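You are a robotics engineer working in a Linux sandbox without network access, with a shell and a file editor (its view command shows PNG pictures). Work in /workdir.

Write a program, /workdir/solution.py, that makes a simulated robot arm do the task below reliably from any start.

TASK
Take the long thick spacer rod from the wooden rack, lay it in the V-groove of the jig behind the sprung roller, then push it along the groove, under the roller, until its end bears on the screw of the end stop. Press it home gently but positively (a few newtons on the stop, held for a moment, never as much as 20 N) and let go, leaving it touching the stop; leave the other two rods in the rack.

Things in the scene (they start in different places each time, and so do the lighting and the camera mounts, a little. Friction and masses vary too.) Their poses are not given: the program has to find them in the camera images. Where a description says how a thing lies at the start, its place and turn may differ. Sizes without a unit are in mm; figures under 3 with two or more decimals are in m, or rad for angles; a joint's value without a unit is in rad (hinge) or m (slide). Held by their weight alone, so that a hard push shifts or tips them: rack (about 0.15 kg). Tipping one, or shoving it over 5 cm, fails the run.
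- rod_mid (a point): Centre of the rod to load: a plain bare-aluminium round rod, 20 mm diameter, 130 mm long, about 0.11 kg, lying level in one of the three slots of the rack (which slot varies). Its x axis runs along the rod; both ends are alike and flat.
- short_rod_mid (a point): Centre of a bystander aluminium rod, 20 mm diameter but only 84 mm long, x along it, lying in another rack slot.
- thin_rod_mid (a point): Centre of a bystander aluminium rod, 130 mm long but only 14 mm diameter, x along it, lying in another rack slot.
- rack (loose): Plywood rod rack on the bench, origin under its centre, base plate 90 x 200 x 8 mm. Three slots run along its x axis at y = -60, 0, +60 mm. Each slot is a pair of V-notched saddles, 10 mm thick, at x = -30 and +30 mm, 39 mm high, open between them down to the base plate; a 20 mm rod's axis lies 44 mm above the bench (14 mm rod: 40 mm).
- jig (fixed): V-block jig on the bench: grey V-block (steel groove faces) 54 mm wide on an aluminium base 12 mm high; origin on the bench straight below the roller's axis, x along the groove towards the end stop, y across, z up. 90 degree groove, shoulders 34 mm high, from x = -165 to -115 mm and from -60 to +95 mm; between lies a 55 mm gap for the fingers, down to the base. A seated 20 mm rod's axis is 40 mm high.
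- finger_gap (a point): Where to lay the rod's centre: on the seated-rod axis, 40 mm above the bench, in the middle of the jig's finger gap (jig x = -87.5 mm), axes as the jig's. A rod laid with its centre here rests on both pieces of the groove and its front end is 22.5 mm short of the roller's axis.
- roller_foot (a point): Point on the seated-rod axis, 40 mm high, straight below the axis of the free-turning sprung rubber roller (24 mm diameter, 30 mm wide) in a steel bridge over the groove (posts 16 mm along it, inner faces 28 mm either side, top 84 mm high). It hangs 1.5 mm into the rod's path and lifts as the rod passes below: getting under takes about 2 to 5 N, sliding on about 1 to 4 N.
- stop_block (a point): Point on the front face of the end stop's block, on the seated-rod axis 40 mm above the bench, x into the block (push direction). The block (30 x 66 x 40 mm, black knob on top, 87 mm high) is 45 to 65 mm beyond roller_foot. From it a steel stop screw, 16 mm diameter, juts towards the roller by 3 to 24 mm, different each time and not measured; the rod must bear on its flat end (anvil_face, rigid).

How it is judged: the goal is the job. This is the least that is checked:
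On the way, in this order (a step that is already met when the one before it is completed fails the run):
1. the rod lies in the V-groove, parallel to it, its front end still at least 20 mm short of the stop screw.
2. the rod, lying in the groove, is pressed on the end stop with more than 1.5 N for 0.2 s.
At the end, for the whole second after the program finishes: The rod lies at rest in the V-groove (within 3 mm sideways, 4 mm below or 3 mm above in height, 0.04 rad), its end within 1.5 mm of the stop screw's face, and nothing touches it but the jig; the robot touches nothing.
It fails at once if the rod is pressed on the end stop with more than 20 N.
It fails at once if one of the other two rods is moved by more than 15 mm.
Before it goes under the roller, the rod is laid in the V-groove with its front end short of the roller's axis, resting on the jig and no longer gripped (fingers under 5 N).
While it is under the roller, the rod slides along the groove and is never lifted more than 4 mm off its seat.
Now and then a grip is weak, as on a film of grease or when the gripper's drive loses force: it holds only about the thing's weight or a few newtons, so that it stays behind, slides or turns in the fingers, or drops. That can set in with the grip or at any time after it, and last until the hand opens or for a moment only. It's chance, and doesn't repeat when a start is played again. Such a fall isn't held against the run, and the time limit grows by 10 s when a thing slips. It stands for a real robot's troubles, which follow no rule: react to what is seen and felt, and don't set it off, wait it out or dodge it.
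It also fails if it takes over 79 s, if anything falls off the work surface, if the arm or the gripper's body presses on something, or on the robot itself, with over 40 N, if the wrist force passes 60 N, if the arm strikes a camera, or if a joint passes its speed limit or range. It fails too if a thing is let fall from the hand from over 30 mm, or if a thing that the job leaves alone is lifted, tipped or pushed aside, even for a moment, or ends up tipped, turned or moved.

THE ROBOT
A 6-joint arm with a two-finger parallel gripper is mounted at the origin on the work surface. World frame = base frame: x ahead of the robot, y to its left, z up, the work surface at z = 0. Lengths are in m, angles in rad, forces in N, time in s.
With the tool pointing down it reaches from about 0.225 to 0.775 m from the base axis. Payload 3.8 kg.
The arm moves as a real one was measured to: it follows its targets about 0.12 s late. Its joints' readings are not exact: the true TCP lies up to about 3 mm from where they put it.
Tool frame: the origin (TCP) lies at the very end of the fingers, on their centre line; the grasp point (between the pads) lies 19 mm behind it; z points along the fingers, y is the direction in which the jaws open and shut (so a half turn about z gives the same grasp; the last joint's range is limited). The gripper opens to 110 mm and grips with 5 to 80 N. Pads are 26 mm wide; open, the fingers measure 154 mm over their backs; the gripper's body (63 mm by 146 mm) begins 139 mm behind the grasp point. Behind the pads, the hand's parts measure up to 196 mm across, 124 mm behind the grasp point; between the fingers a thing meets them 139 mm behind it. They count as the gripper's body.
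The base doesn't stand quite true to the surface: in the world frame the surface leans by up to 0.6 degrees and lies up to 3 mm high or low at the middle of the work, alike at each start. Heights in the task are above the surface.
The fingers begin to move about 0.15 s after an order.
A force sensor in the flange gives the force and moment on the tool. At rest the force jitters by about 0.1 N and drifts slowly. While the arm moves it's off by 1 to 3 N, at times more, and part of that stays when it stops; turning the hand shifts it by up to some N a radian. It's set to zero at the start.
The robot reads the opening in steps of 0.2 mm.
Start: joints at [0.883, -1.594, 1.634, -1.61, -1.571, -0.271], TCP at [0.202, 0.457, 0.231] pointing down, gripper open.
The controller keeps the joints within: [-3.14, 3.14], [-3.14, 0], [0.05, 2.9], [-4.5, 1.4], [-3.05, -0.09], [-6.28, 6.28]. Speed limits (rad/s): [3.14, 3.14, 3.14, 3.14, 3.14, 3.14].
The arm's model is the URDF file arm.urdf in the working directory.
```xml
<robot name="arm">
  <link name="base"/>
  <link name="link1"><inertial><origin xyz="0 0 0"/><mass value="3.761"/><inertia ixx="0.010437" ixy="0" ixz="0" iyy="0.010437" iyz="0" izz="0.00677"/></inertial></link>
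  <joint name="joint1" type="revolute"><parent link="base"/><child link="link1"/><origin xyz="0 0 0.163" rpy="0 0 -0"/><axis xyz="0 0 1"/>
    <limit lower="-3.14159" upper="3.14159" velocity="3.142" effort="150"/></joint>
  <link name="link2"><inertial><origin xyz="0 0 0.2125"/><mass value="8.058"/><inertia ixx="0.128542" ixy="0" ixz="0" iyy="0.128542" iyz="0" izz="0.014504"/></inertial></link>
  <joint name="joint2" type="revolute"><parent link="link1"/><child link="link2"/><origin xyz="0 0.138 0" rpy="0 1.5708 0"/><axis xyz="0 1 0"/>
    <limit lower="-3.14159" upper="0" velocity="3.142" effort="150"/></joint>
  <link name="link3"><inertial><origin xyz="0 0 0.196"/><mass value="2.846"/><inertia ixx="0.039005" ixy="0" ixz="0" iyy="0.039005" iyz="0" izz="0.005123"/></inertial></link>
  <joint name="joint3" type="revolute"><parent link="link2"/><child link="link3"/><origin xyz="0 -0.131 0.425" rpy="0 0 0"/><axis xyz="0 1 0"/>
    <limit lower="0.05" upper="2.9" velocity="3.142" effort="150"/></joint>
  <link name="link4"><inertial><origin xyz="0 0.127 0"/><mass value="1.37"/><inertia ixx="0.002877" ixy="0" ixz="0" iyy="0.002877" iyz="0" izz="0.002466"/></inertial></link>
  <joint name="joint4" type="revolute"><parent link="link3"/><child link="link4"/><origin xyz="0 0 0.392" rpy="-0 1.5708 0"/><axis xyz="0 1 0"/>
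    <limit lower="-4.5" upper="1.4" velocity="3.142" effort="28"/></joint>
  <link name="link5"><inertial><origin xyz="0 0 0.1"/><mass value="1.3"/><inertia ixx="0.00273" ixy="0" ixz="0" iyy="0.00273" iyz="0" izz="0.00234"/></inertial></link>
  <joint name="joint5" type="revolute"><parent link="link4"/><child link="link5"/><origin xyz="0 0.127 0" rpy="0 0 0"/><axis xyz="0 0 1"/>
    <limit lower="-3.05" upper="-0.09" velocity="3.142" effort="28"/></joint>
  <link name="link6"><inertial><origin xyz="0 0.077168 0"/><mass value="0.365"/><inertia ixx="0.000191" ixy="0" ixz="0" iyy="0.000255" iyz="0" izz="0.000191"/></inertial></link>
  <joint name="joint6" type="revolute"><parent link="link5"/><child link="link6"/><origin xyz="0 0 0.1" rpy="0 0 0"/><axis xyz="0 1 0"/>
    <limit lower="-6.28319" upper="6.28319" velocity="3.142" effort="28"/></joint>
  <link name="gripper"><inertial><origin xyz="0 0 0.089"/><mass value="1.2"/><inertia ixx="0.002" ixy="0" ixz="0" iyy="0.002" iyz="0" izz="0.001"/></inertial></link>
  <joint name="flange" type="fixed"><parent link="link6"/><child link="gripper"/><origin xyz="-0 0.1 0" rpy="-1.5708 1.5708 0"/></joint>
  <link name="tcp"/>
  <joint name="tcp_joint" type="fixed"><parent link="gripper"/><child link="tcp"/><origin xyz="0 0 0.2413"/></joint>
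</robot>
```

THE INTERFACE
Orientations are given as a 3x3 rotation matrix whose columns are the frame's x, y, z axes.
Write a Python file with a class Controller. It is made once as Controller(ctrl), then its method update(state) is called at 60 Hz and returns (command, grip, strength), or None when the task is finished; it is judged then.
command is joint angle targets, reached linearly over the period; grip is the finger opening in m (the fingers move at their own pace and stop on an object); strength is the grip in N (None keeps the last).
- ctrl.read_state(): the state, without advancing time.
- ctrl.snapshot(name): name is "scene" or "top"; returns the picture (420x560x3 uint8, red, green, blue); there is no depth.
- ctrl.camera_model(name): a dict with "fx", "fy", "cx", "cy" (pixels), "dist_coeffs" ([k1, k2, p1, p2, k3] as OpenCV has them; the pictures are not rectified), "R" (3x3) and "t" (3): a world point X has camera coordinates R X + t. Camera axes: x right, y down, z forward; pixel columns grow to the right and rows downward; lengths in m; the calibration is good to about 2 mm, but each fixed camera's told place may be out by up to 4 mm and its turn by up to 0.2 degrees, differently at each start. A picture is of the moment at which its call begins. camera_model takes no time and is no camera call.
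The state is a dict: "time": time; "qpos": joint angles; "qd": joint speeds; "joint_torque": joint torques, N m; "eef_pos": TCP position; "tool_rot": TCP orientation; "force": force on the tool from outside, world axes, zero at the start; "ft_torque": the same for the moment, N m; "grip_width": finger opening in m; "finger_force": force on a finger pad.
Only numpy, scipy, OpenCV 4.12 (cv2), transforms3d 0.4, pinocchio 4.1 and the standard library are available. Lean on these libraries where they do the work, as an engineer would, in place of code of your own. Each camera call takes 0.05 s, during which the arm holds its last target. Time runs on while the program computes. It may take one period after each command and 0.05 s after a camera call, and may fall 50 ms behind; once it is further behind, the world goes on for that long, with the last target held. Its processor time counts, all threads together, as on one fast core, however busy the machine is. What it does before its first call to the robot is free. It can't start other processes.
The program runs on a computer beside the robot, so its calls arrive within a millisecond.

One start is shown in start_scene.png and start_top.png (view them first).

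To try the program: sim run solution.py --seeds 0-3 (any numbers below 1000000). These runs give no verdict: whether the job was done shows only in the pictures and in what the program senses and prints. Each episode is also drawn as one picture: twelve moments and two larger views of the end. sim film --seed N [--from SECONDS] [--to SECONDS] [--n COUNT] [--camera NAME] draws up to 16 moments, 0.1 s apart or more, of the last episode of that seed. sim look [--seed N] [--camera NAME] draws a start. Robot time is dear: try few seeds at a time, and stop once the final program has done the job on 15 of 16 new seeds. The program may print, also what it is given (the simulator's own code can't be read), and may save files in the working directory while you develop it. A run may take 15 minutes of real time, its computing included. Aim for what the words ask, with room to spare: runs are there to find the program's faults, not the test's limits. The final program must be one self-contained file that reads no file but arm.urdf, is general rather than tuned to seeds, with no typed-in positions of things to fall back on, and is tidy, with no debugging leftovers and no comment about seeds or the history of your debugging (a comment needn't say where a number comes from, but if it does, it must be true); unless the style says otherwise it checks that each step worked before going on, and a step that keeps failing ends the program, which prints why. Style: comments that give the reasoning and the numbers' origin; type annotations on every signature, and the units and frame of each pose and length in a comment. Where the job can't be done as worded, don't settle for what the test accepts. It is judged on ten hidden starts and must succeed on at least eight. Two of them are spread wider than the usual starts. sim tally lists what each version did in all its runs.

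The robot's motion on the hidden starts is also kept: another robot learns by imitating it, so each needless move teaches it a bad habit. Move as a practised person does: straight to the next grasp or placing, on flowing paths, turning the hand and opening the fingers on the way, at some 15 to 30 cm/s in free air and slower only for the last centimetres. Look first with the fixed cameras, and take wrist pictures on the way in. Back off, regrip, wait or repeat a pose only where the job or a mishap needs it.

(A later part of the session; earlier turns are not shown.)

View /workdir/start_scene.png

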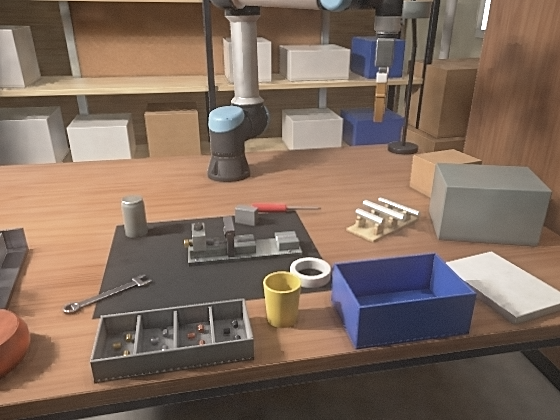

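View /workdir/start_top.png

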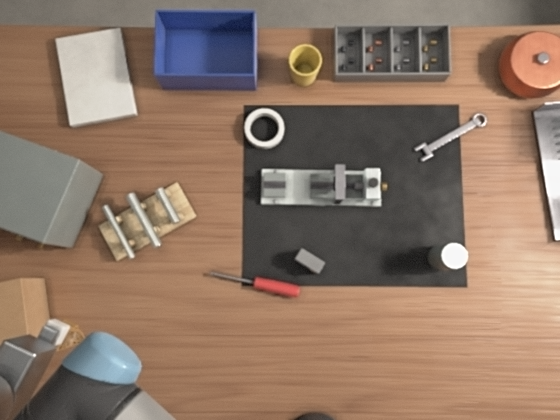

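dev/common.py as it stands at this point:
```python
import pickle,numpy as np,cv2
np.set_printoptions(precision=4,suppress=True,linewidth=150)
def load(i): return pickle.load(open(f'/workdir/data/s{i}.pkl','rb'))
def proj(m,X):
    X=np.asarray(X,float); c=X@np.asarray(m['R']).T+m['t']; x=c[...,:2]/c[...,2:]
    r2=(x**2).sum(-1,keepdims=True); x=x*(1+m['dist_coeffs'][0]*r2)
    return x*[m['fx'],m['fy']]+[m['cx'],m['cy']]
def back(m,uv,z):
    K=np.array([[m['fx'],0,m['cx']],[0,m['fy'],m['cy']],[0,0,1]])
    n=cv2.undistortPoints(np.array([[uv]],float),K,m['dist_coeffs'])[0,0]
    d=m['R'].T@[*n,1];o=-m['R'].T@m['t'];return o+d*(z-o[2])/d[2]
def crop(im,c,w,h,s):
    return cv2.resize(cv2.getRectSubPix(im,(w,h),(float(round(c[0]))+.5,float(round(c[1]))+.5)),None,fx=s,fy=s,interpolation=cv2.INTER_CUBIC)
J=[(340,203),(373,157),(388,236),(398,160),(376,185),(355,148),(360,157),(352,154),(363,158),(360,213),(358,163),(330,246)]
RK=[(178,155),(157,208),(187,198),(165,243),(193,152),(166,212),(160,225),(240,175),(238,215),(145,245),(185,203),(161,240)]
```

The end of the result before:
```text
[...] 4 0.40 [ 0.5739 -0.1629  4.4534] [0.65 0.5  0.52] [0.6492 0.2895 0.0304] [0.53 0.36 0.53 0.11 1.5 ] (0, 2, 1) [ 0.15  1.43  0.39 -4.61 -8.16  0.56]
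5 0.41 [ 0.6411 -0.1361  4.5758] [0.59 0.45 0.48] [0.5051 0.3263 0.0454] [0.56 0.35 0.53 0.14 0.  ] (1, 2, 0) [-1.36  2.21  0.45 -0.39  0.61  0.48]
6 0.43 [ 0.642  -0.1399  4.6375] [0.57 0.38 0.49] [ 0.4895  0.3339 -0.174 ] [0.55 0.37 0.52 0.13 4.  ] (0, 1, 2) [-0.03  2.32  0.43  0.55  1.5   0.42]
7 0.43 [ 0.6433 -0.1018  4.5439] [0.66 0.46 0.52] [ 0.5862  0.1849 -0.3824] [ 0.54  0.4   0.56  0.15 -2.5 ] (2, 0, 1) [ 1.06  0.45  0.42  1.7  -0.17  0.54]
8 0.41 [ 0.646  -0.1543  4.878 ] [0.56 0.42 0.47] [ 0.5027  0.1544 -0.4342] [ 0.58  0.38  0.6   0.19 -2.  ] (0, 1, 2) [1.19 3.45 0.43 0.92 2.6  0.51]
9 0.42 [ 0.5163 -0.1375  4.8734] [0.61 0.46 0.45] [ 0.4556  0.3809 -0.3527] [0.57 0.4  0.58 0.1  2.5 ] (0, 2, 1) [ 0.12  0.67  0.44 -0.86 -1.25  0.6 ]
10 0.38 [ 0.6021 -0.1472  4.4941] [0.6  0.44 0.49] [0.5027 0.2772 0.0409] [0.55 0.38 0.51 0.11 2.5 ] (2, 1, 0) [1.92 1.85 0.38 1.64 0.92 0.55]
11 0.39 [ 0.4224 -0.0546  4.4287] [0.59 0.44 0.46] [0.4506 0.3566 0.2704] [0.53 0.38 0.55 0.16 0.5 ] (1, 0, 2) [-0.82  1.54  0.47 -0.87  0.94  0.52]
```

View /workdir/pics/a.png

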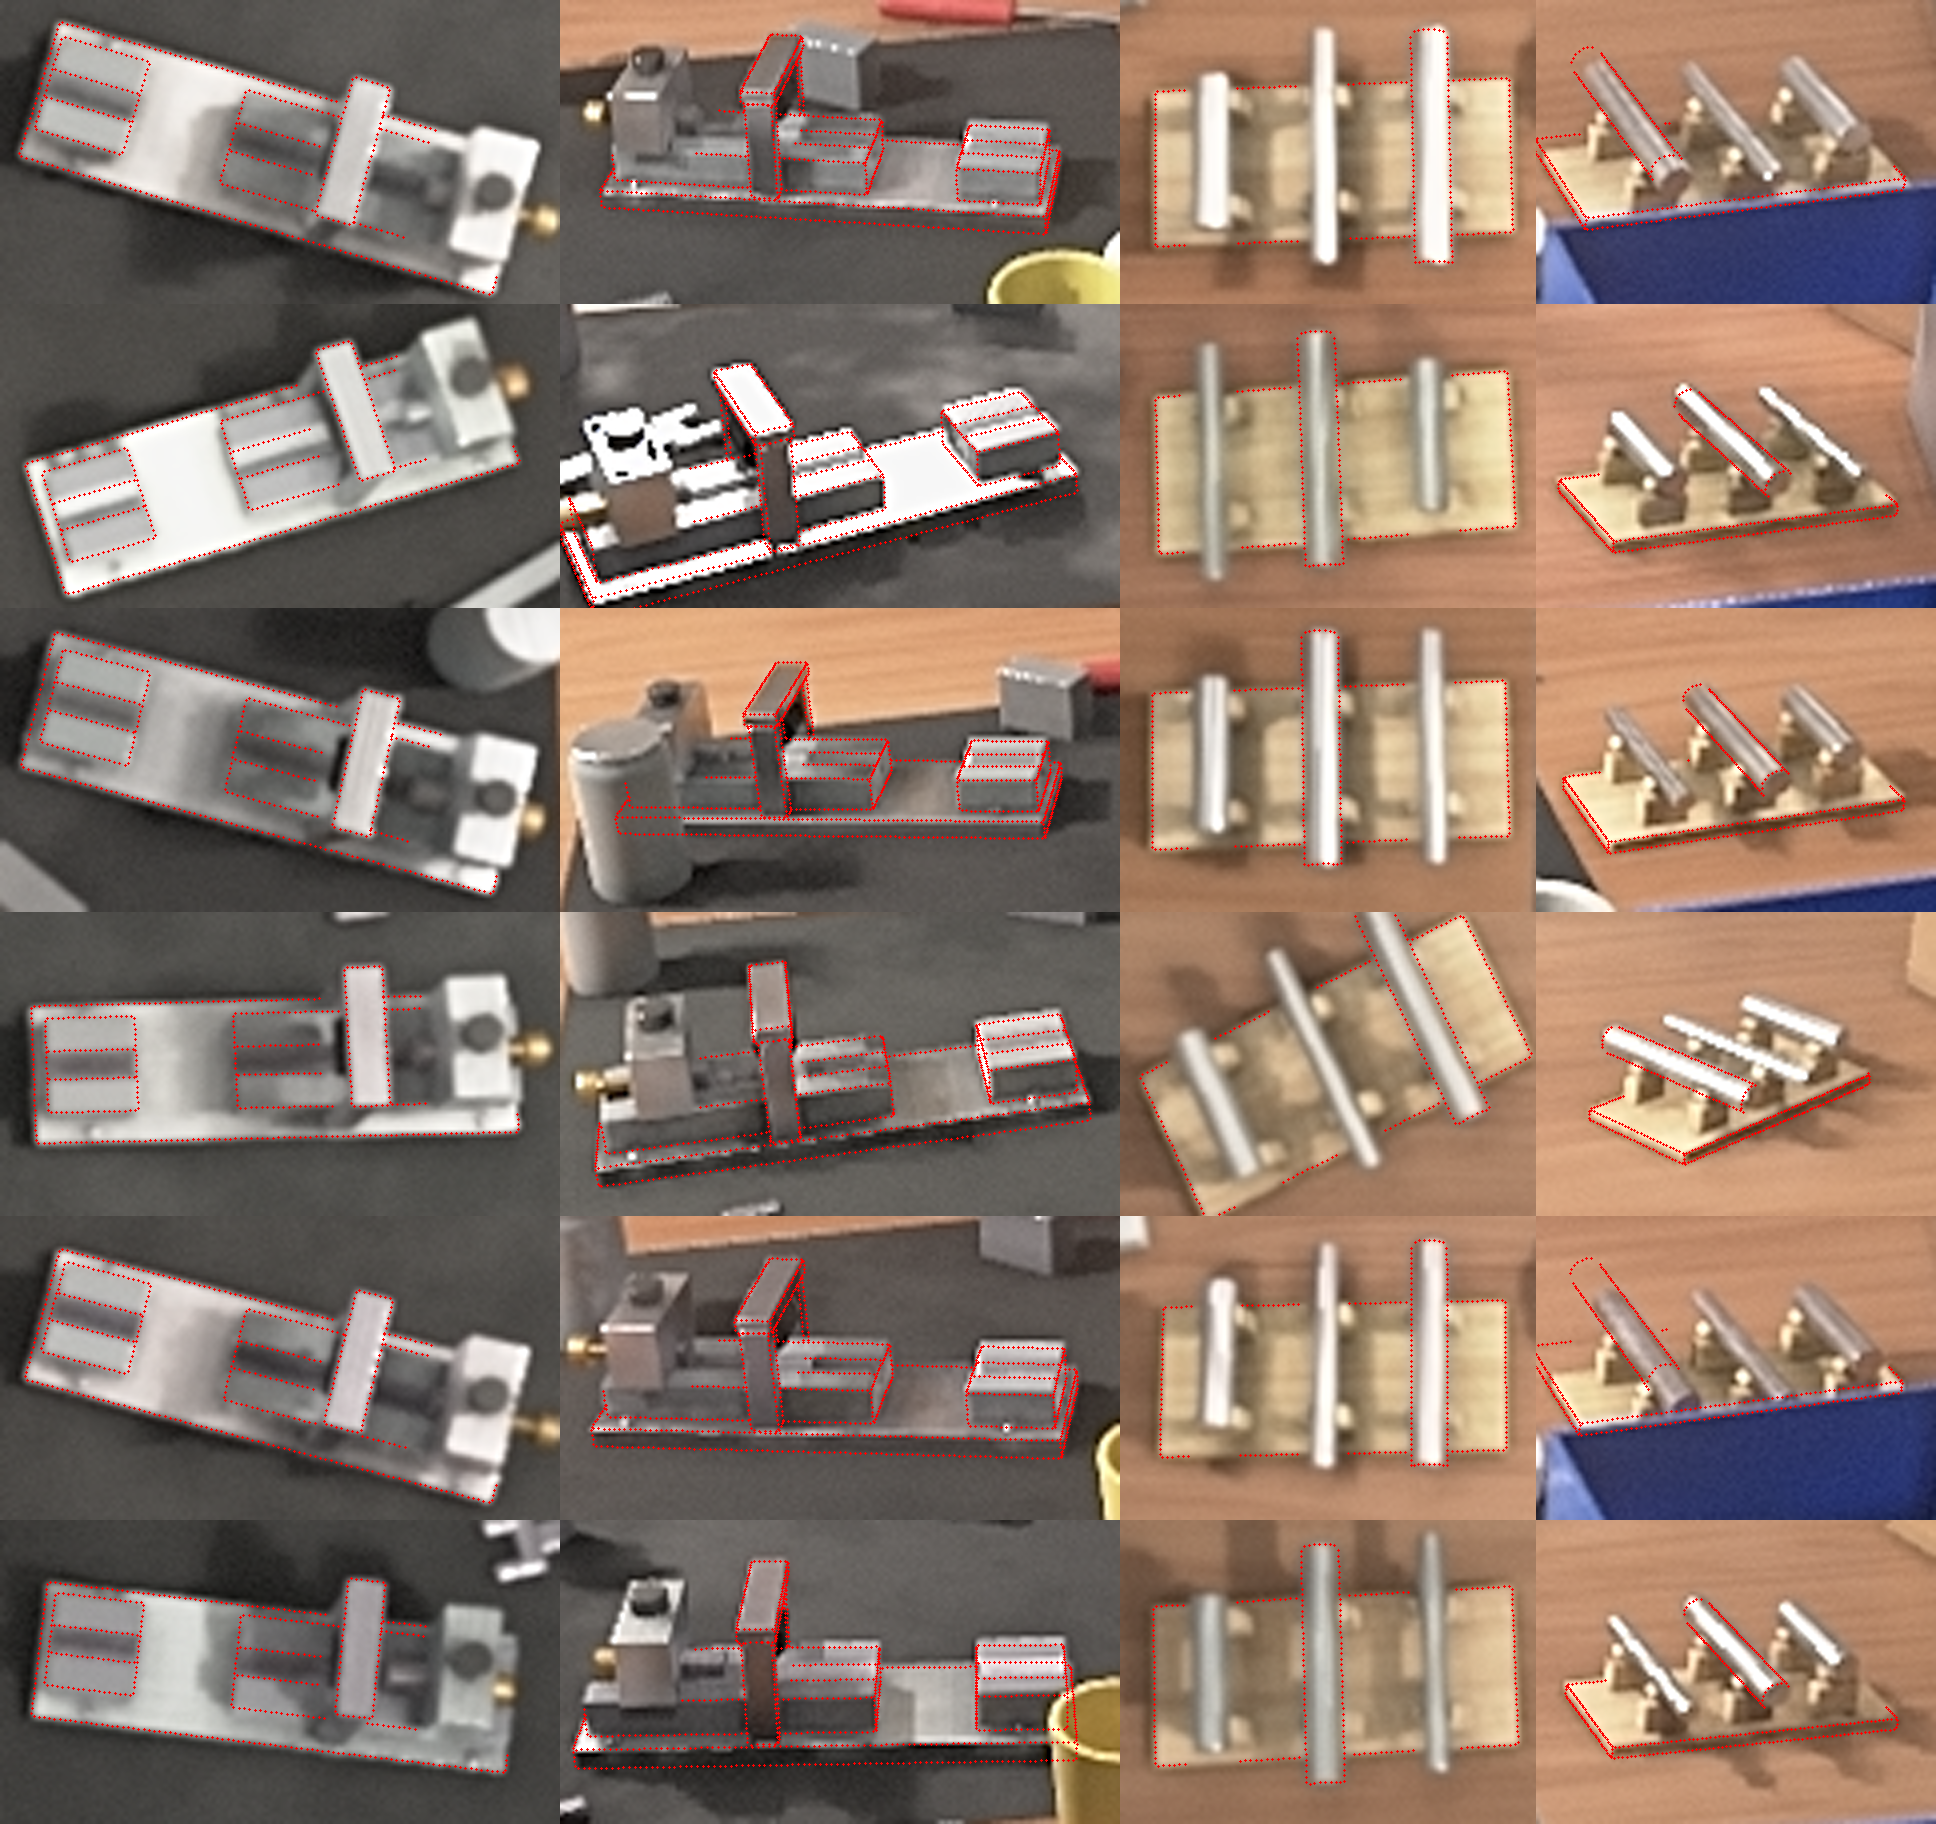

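```bash
cd /workdir; cat > dev/probe_tail.py <<'E'
import pinocchio as pin, pickle
from scipy.signal import lfilter
DT=1/60
def down(yaw): return rot_z(yaw)@np.diag([1.,-1,-1])
class Controller:
    def __init__(s,ctrl):
        s.m=pin.buildModelFromUrdf('arm.urdf');s.d=s.m.createData();s.f=s.m.getFrameId('tcp');s.c=ctrl
        s.st=ctrl.read_state();s.q=s.st['qpos'].copy();R=s.st['tool_rot'];s.p=np.array([*s.st['eef_pos'],np.arctan2(R[1,0],R[0,0])]);s.g=s.run();s.log=[];s.tag=0
    def update(s,st):
        s.st=st;s.log.append([st['time'],s.tag,*s.p,*st['eef_pos'],*st['force'],*st['ft_torque'],st['grip_width'],st['finger_force']])
        try: next(s.g)
        except StopIteration:
            np.save('/workdir/data/probe_%d.npy'%(s.j[0]*1e4),s.log);return None
        for _ in range(3):
            J=pin.computeFrameJacobian(s.m,s.d,s.q,s.f,pin.LOCAL_WORLD_ALIGNED);pin.framesForwardKinematics(s.m,s.d,s.q);M=s.d.oMf[s.f]
            s.q=s.q+np.linalg.solve(J,np.r_[s.p[:3]-M.translation,pin.log3(down(s.p[3])@M.rotation.T)])
        return s.q,0.,20
    def go(s,*legs):
        P=[s.p];T=[0]
        for p,v in legs: T.append(T[-1]+max(np.linalg.norm((p-P[-1])[:3])/v,abs(p[3]-P[-1][3])/1.2,.01));P.append(p)
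        t=np.arange(-.4,T[-1]+.45,DT);w=np.hanning(25);w/=w.sum()
        for p in np.array([np.convolve(np.interp(t,T,c),w,'valid') for c in np.array(P).T]).T: s.p=p;yield
    def touch(s,d,v):
        F=[]
        for _ in range(24): F.append(s.st['force']);yield
        f0=np.mean(F[-6:],0);s.tag+=1
        for _ in range(int(.02/v/DT)):
            s.p=s.p+np.r_[d*v*DT,0];yield
            if (f0-s.st['force'])@d>4:break
        p=s.st['eef_pos'].copy()
        for _ in range(24): yield
        s.tag+=1
        return p
    def run(s):
        v=View(s.c.snapshot('top'),s.c.camera_model('top'));w=View(s.c.snapshot('scene'),s.c.camera_model('scene'))
        j,_=fit(v,search(v,np.vstack([rim(JB[k]) for k in(0,1,3)])[::3],np.radians(np.arange(0,360,4)))[0,1:],JT,JB);s.j=j
        r,_=fit(v,search(v,np.vstack([rim(PLATE),RS])[::3],np.radians(np.arange(-90,90,4)))[0,1:],rim(PLATE),RB)
        print('jig',j,'off',offset(w,j,JE,JB));yield
        yaw=j[2]-2*np.pi;R=rot_z(j[2]);J=lambda *p:np.r_[place(j,np.array(p)*MM),yaw];inv=lambda p:((p-[*j[:2],0])@R*1e3).round(2)
        b=place(r,(-.115,0,0))
        yield from s.go((np.r_[b+.12*UP,yaw],.25),(np.r_[b+.008*UP,yaw],.15))
        p=yield from s.touch(-UP,.005);print('bench',p.round(4))
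        yield from s.go((np.r_[b+.12*UP,yaw],.25),(J(-140,0,120),.25),(J(-140,0,40),.15))
        p=yield from s.touch(-UP,.005);print('shoulder',(p-.034*UP).round(4));z=p[2]*1e3-34
        for k in(1,-1):
            yield from s.go((s.p+[0,0,.03,0],.1),(J(-140,k*50,60),.2),(J(-140,k*50,z+27),.1))
            p=yield from s.touch(-k*R[:,1],.005);print('side',inv(p))
            yield from s.go((J(-140,k*50,z+27),.1))
        yield from s.go((s.p+[0,0,.03,0],.1),(J(-86,0,60),.2),(J(-86,0,z+22),.1))
        p=yield from s.touch(R[:,0],.005);print('front',inv(p))
        yield from s.go((J(-90,0,z+22),.1))
        p=yield from s.touch(-R[:,0],.010);print('rear',inv(p))
        yield from s.go((J(-88,0,z+22),.1),(J(-88,0,80),.1))
E
cat dev/v.py dev/probe_tail.py > dev/probe.py; sim run dev/probe.py --seeds 0-1
```

```text
seed 0: ran (34.67 s, 0.38 s of it while the program computed)
  peaks (forces smoothed over 0.04 s; joint_speed as a share of its limit): {'wrist_N': 10.14, 'joint_speed': 0.19}
  printed:
    jig [ 0.52592974 -0.09254857  4.41526406] off (array([-0.82331238, -1.56460876]), np.float64(0.38277745246887207))
    bench [ 0.5271  0.2925 -0.    ]
    shoulder [ 0.567   0.0413 -0.0064]
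    side [-140.03   32.91   20.85]
    side [-140.01  -37.18   20.45]
    front [-7.207e+01  2.000e-02  1.562e+01]
    rear [-1.0183e+02  2.0000e-02  1.5570e+01]
seed 1: ran (35.17 s, 0.38 s of it while the program computed)
  peaks (forces smoothed over 0.04 s; joint_speed as a share of its limit): {'wrist_N': 9.58, 'joint_speed': 0.34}
  printed:
    jig [ 0.64156804 -0.16603551  4.97694445] off (array([-3.36365967,  3.9123291 ]), np.float64(0.5411028861999512))
    bench [4.138e-01 3.512e-01 2.000e-04]
    shoulder [ 0.6054 -0.0309 -0.0057]
    side [-140.01   37.86   21.57]
    side [-139.98  -30.83   21.22]
    front [-6.658e+01 -2.000e-02  1.633e+01]
    rear [-9.378e+01 -1.000e-02  1.636e+01]
seed 0 drawn, picture: /workdir/pics/film_14_0.png
seed 1 drawn, picture: /workdir/pics/film_14_1.png
2 run
```

```bash
cd /workdir; cat >> dev/common.py <<'E'
def plot(t,series,fn,W=1700,H=230):
    out=[]
    for name,Y in series:
        Y=np.asarray(Y).reshape(len(t),-1);im=np.full((H,W,3),255,np.uint8);lo,hi=Y.min(),Y.max()+1e-9
        X=60+(t-t[0])/(t[-1]-t[0])*(W-70)
        for s in range(int(t[0])+1,int(t[-1])+1):
            x=int(np.interp(s,t,X));cv2.line(im,(x,0),(x,H),(225,)*3);cv2.putText(im,str(s),(x,H-2),0,.35,(0,0,0))
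        for v in np.linspace(lo,hi,6):
            y=int(H-15-(v-lo)/(hi-lo)*(H-30));cv2.line(im,(60,y),(W,y),(225,)*3);cv2.putText(im,'%.3g'%v,(0,y),0,.4,(0,0,0))
        for k in range(Y.shape[1]): cv2.polylines(im,[np.c_[X,H-15-(Y[:,k]-lo)/(hi-lo)*(H-30)].astype(np.int32)],False,[(0,0,220),(0,150,0),(220,0,0),(0,0,0)][k%4])
        cv2.putText(im,name,(70,14),0,.5,(0,0,0));out.append(im)
    cv2.imwrite(fn,np.vstack(out))
E
cd dev; python3 - <<'E'
from common import *
L=np.load('../data/probe_5259.npy')
plot(L[:,0],[('pos',L[:,6:9]),('err',(L[:,2:5]-L[:,6:9]).clip(-.002,.002)*1e3),('F',L[:,9:12]),('M',L[:,12:15]),('w',L[:,15]),('ff',L[:,16])],'../pics/p.png')
for tag in (3,9,11):
    k=np.where(L[:,1]==tag)[0][-36:-8];print(np.c_[L[k,0],(L[k,2:5]-L[k[0],6:9])*1e3,(L[k,6:9]-L[k[0],6:9])*1e3,L[k,9:12]].round(2))
E
```

View /workdir/pics/p.png

View /workdir/pics/film_14_0.png

```text
[[11.13  0.04 -0.02 -0.53  0.    0.    0.   -1.12 -0.18  0.17]
 [11.15  0.04 -0.02 -0.61  0.05 -0.03 -0.04 -1.35  0.26 -0.03]
 [11.17  0.04 -0.02 -0.7   0.03 -0.04 -0.12 -1.7   0.33  0.35]
 [11.18  0.04 -0.02 -0.78  0.04 -0.05 -0.19 -1.42  0.35  0.33]
 [11.2   0.04 -0.02 -0.86  0.03 -0.02 -0.29 -1.56  0.46  0.77]
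 [11.22  0.04 -0.02 -0.95  0.04 -0.02 -0.36 -1.99  0.59  0.65]
 [11.23  0.04 -0.02 -1.03  0.05  0.03 -0.42 -1.76  0.67  1.65]
 [11.25  0.04 -0.02 -1.11  0.04 -0.01 -0.51 -2.    0.32  2.19]
 [11.27  0.04 -0.02 -1.2   0.05  0.03 -0.59 -2.37  0.42  2.89]
 [11.28  0.04 -0.02 -1.28  0.09 -0.02 -0.6  -2.61  0.26  3.38]
 [11.3   0.04 -0.02 -1.36  0.07 -0.01 -0.68 -2.95  0.27  4.35]
 [11.32  0.04 -0.02 -1.45  0.11 -0.01 -0.7  -3.45  0.23  4.85]
 [11.33  0.04 -0.02 -1.45  0.16 -0.04 -0.7  -3.7   0.43  5.69]
 [11.35  0.04 -0.02 -1.45  0.13 -0.01 -0.79 -3.98  0.5   6.59]
 [11.37  0.04 -0.02 -1.45  0.13 -0.06 -0.87 -4.44  0.52  7.45]
 [11.38  0.04 -0.02 -1.45  0.2   0.   -0.82 -4.69  0.43  7.98]
 [11.4   0.04 -0.02 -1.45  0.19 -0.03 -0.85 -4.83  0.48  8.75]
 [11.42  0.04 -0.02 -1.45  0.19 -0.02 -0.87 -4.97  0.26  8.75]
 [11.43  0.04 -0.02 -1.45  0.15 -0.06 -0.94 -4.96  0.9   8.98]
 [11.45  0.04 -0.02 -1.45  0.17 -0.03 -0.91 -5.25  0.7   9.07]
 [11.47  0.04 -0.02 -1.45  0.2  -0.06 -0.9  -5.33  0.67  9.07]
 [11.48  0.04 -0.02 -1.45  0.14 -0.01 -0.96 -5.24  0.74  9.12]
 [11.5   0.04 -0.02 -1.45  0.18 -0.01 -0.93 -5.34  0.78  9.15]
 [11.52  0.04 -0.02 -1.45  0.19 -0.03 -0.92 -5.29  0.67  9.42]
 [11.53  0.04 -0.02 -1.45  0.19 -0.02 -0.93 -5.43  0.54  9.69]
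 [11.55  0.04 -0.02 -1.45  0.18 -0.06 -0.92 -5.05  0.87  9.47]
 [11.57  0.04 -0.02 -1.45  0.22 -0.01 -0.87 -5.26  0.73  9.44]
 [11.58  0.04 -0.02 -1.45  0.18 -0.05 -0.9  -5.24  0.53  9.3 ]]
[[28.75 -0.15 -0.53  0.01  0.    0.    0.   -1.24  0.57 -0.  ]
 [28.77 -0.18 -0.61  0.01  0.   -0.07 -0.   -1.    0.46 -0.01]
 [28.78 -0.2  -0.69  0.01 -0.01 -0.17  0.04 -1.05  0.65  0.21]
 [28.8  -0.23 -0.77  0.01 -0.06 -0.25  0.03 -0.68  0.77  0.12]
 [28.82 -0.25 -0.85  0.01 -0.05 -0.27  0.01 -0.54  1.37 -0.23]
 [28.83 -0.27 -0.93  0.01 -0.1  -0.3   0.02 -0.36  2.08 -0.16]
 [28.85 -0.3  -1.01  0.01 -0.1  -0.35  0.   -0.16  2.46 -0.09]
 [28.87 -0.32 -1.09  0.01 -0.13 -0.33 -0.01 -0.18  3.14  0.12]
 [28.88 -0.35 -1.17  0.01 -0.13 -0.35 -0.02 -0.12  3.07  0.08]
 [28.9  -0.37 -1.25  0.01 -0.13 -0.41  0.02  0.05  3.46  0.08]
 [28.92 -0.4  -1.33  0.01 -0.14 -0.45  0.02  0.13  3.85 -0.11]
 [28.93 -0.42 -1.41  0.01 -0.12 -0.48  0.05  0.47  4.54 -0.05]
 [28.95 -0.42 -1.41  0.01 -0.14 -0.5   0.01  0.66  4.97  0.02]
 [28.97 -0.42 -1.41  0.01 -0.16 -0.5   0.03  0.98  5.31  0.17]
 [28.98 -0.42 -1.41  0.01 -0.14 -0.56  0.05  0.96  5.62 -0.  ]
 [29.   -0.42 -1.41  0.01 -0.16 -0.55  0.    1.26  5.74  0.14]
 [29.02 -0.42 -1.41  0.01 -0.12 -0.57  0.05  1.2   6.08  0.37]
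 [29.03 -0.42 -1.41  0.01 -0.2  -0.54 -0.    1.04  6.02  0.05]
 [29.05 -0.42 -1.41  0.01 -0.19 -0.57 -0.    0.81  6.38  0.06]
 [29.07 -0.42 -1.41  0.01 -0.15 -0.6   0.07  1.05  5.99  0.09]
 [29.08 -0.42 -1.41  0.01 -0.18 -0.58  0.04  1.05  6.34  0.1 ]
 [29.1  -0.42 -1.41  0.01 -0.17 -0.59  0.05  0.98  6.34  0.04]
 [29.12 -0.42 -1.41  0.01 -0.18 -0.56  0.05  1.36  6.36 -0.08]
 [29.13 -0.42 -1.41  0.01 -0.2  -0.59  0.04  0.98  6.29  0.1 ]
 [29.15 -0.42 -1.41  0.01 -0.2  -0.59  0.01  1.33  6.3  -0.14]
 [29.17 -0.42 -1.41  0.01 -0.19 -0.59  0.02  1.19  6.25 -0.18]
 [29.18 -0.42 -1.41  0.01 -0.18 -0.55  0.02  0.87  6.47 -0.13]
 [29.2  -0.42 -1.41  0.01 -0.18 -0.58  0.03  1.27  6.29  0.11]]
[[31.53  0.31  1.09 -0.03  0.    0.    0.   -0.84  0.13  0.36]
 [31.55  0.36  1.25 -0.03  0.03  0.14 -0.01 -1.04  0.03  0.36]
 [31.57  0.41  1.41 -0.03  0.08  0.31  0.   -1.16 -0.07  0.39]
 [31.58  0.46  1.57 -0.03  0.1   0.48 -0.07 -1.4   0.11 -0.06]
 [31.6   0.51  1.72 -0.03  0.15  0.61 -0.01 -1.21 -0.25  0.11]
 [31.62  0.55  1.88 -0.03  0.25  0.79 -0.   -1.32 -0.13  0.25]
 [31.63  0.6   2.04 -0.03  0.25  0.96 -0.04 -1.16  0.27  0.22]
 [31.65  0.65  2.2  -0.03  0.3   1.11 -0.01 -1.38 -0.68  0.19]
 [31.67  0.7   2.36 -0.03  0.33  1.21 -0.06 -1.79 -1.72  0.21]
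 [31.68  0.75  2.52 -0.03  0.35  1.28 -0.06 -2.11 -2.38  0.36]
 [31.7   0.8   2.68 -0.03  0.4   1.38 -0.02 -2.29 -3.17  0.39]
 [31.72  0.85  2.84 -0.03  0.43  1.39 -0.03 -2.74 -3.8   0.47]
 [31.73  0.85  2.84 -0.03  0.44  1.48 -0.05 -2.91 -4.57  1.09]
 [31.75  0.85  2.84 -0.03  0.46  1.54 -0.04 -3.66 -5.28  0.94]
 [31.77  0.85  2.84 -0.03  0.46  1.53 -0.07 -3.73 -6.01  1.06]
 [31.78  0.85  2.84 -0.03  0.49  1.59 -0.04 -4.03 -6.67  1.1 ]
 [31.8   0.85  2.84 -0.03  0.48  1.59 -0.07 -4.3  -7.41  1.45]
 [31.82  0.85  2.84 -0.03  0.46  1.63 -0.04 -4.26 -7.44  1.59]
 [31.83  0.85  2.84 -0.03  0.5   1.62 -0.04 -4.58 -7.57  1.48]
 [31.85  0.85  2.84 -0.03  0.52  1.62 -0.02 -4.81 -7.45  1.73]
 [31.87  0.85  2.84 -0.03  0.53  1.63 -0.03 -4.77 -7.94  1.53]
 [31.88  0.85  2.84 -0.03  0.48  1.66 -0.03 -4.8  -7.96  1.5 ]
 [31.9   0.85  2.84 -0.03  0.5   1.63 -0.03 -4.99 -8.07  1.31]
 [31.92  0.85  2.84 -0.03  0.51  1.65 -0.05 -4.98 -8.    1.66]
 [31.93  0.85  2.84 -0.03  0.53  1.62 -0.03 -4.98 -8.09  1.57]
 [31.95  0.85  2.84 -0.03  0.51  1.64 -0.03 -5.17 -8.    1.66]
 [31.97  0.85  2.84 -0.03  0.52  1.64 -0.04 -5.01 -8.34  1.62]
 [31.98  0.85  2.84 -0.03  0.55  1.64  0.   -4.86 -8.16  1.75]]
```

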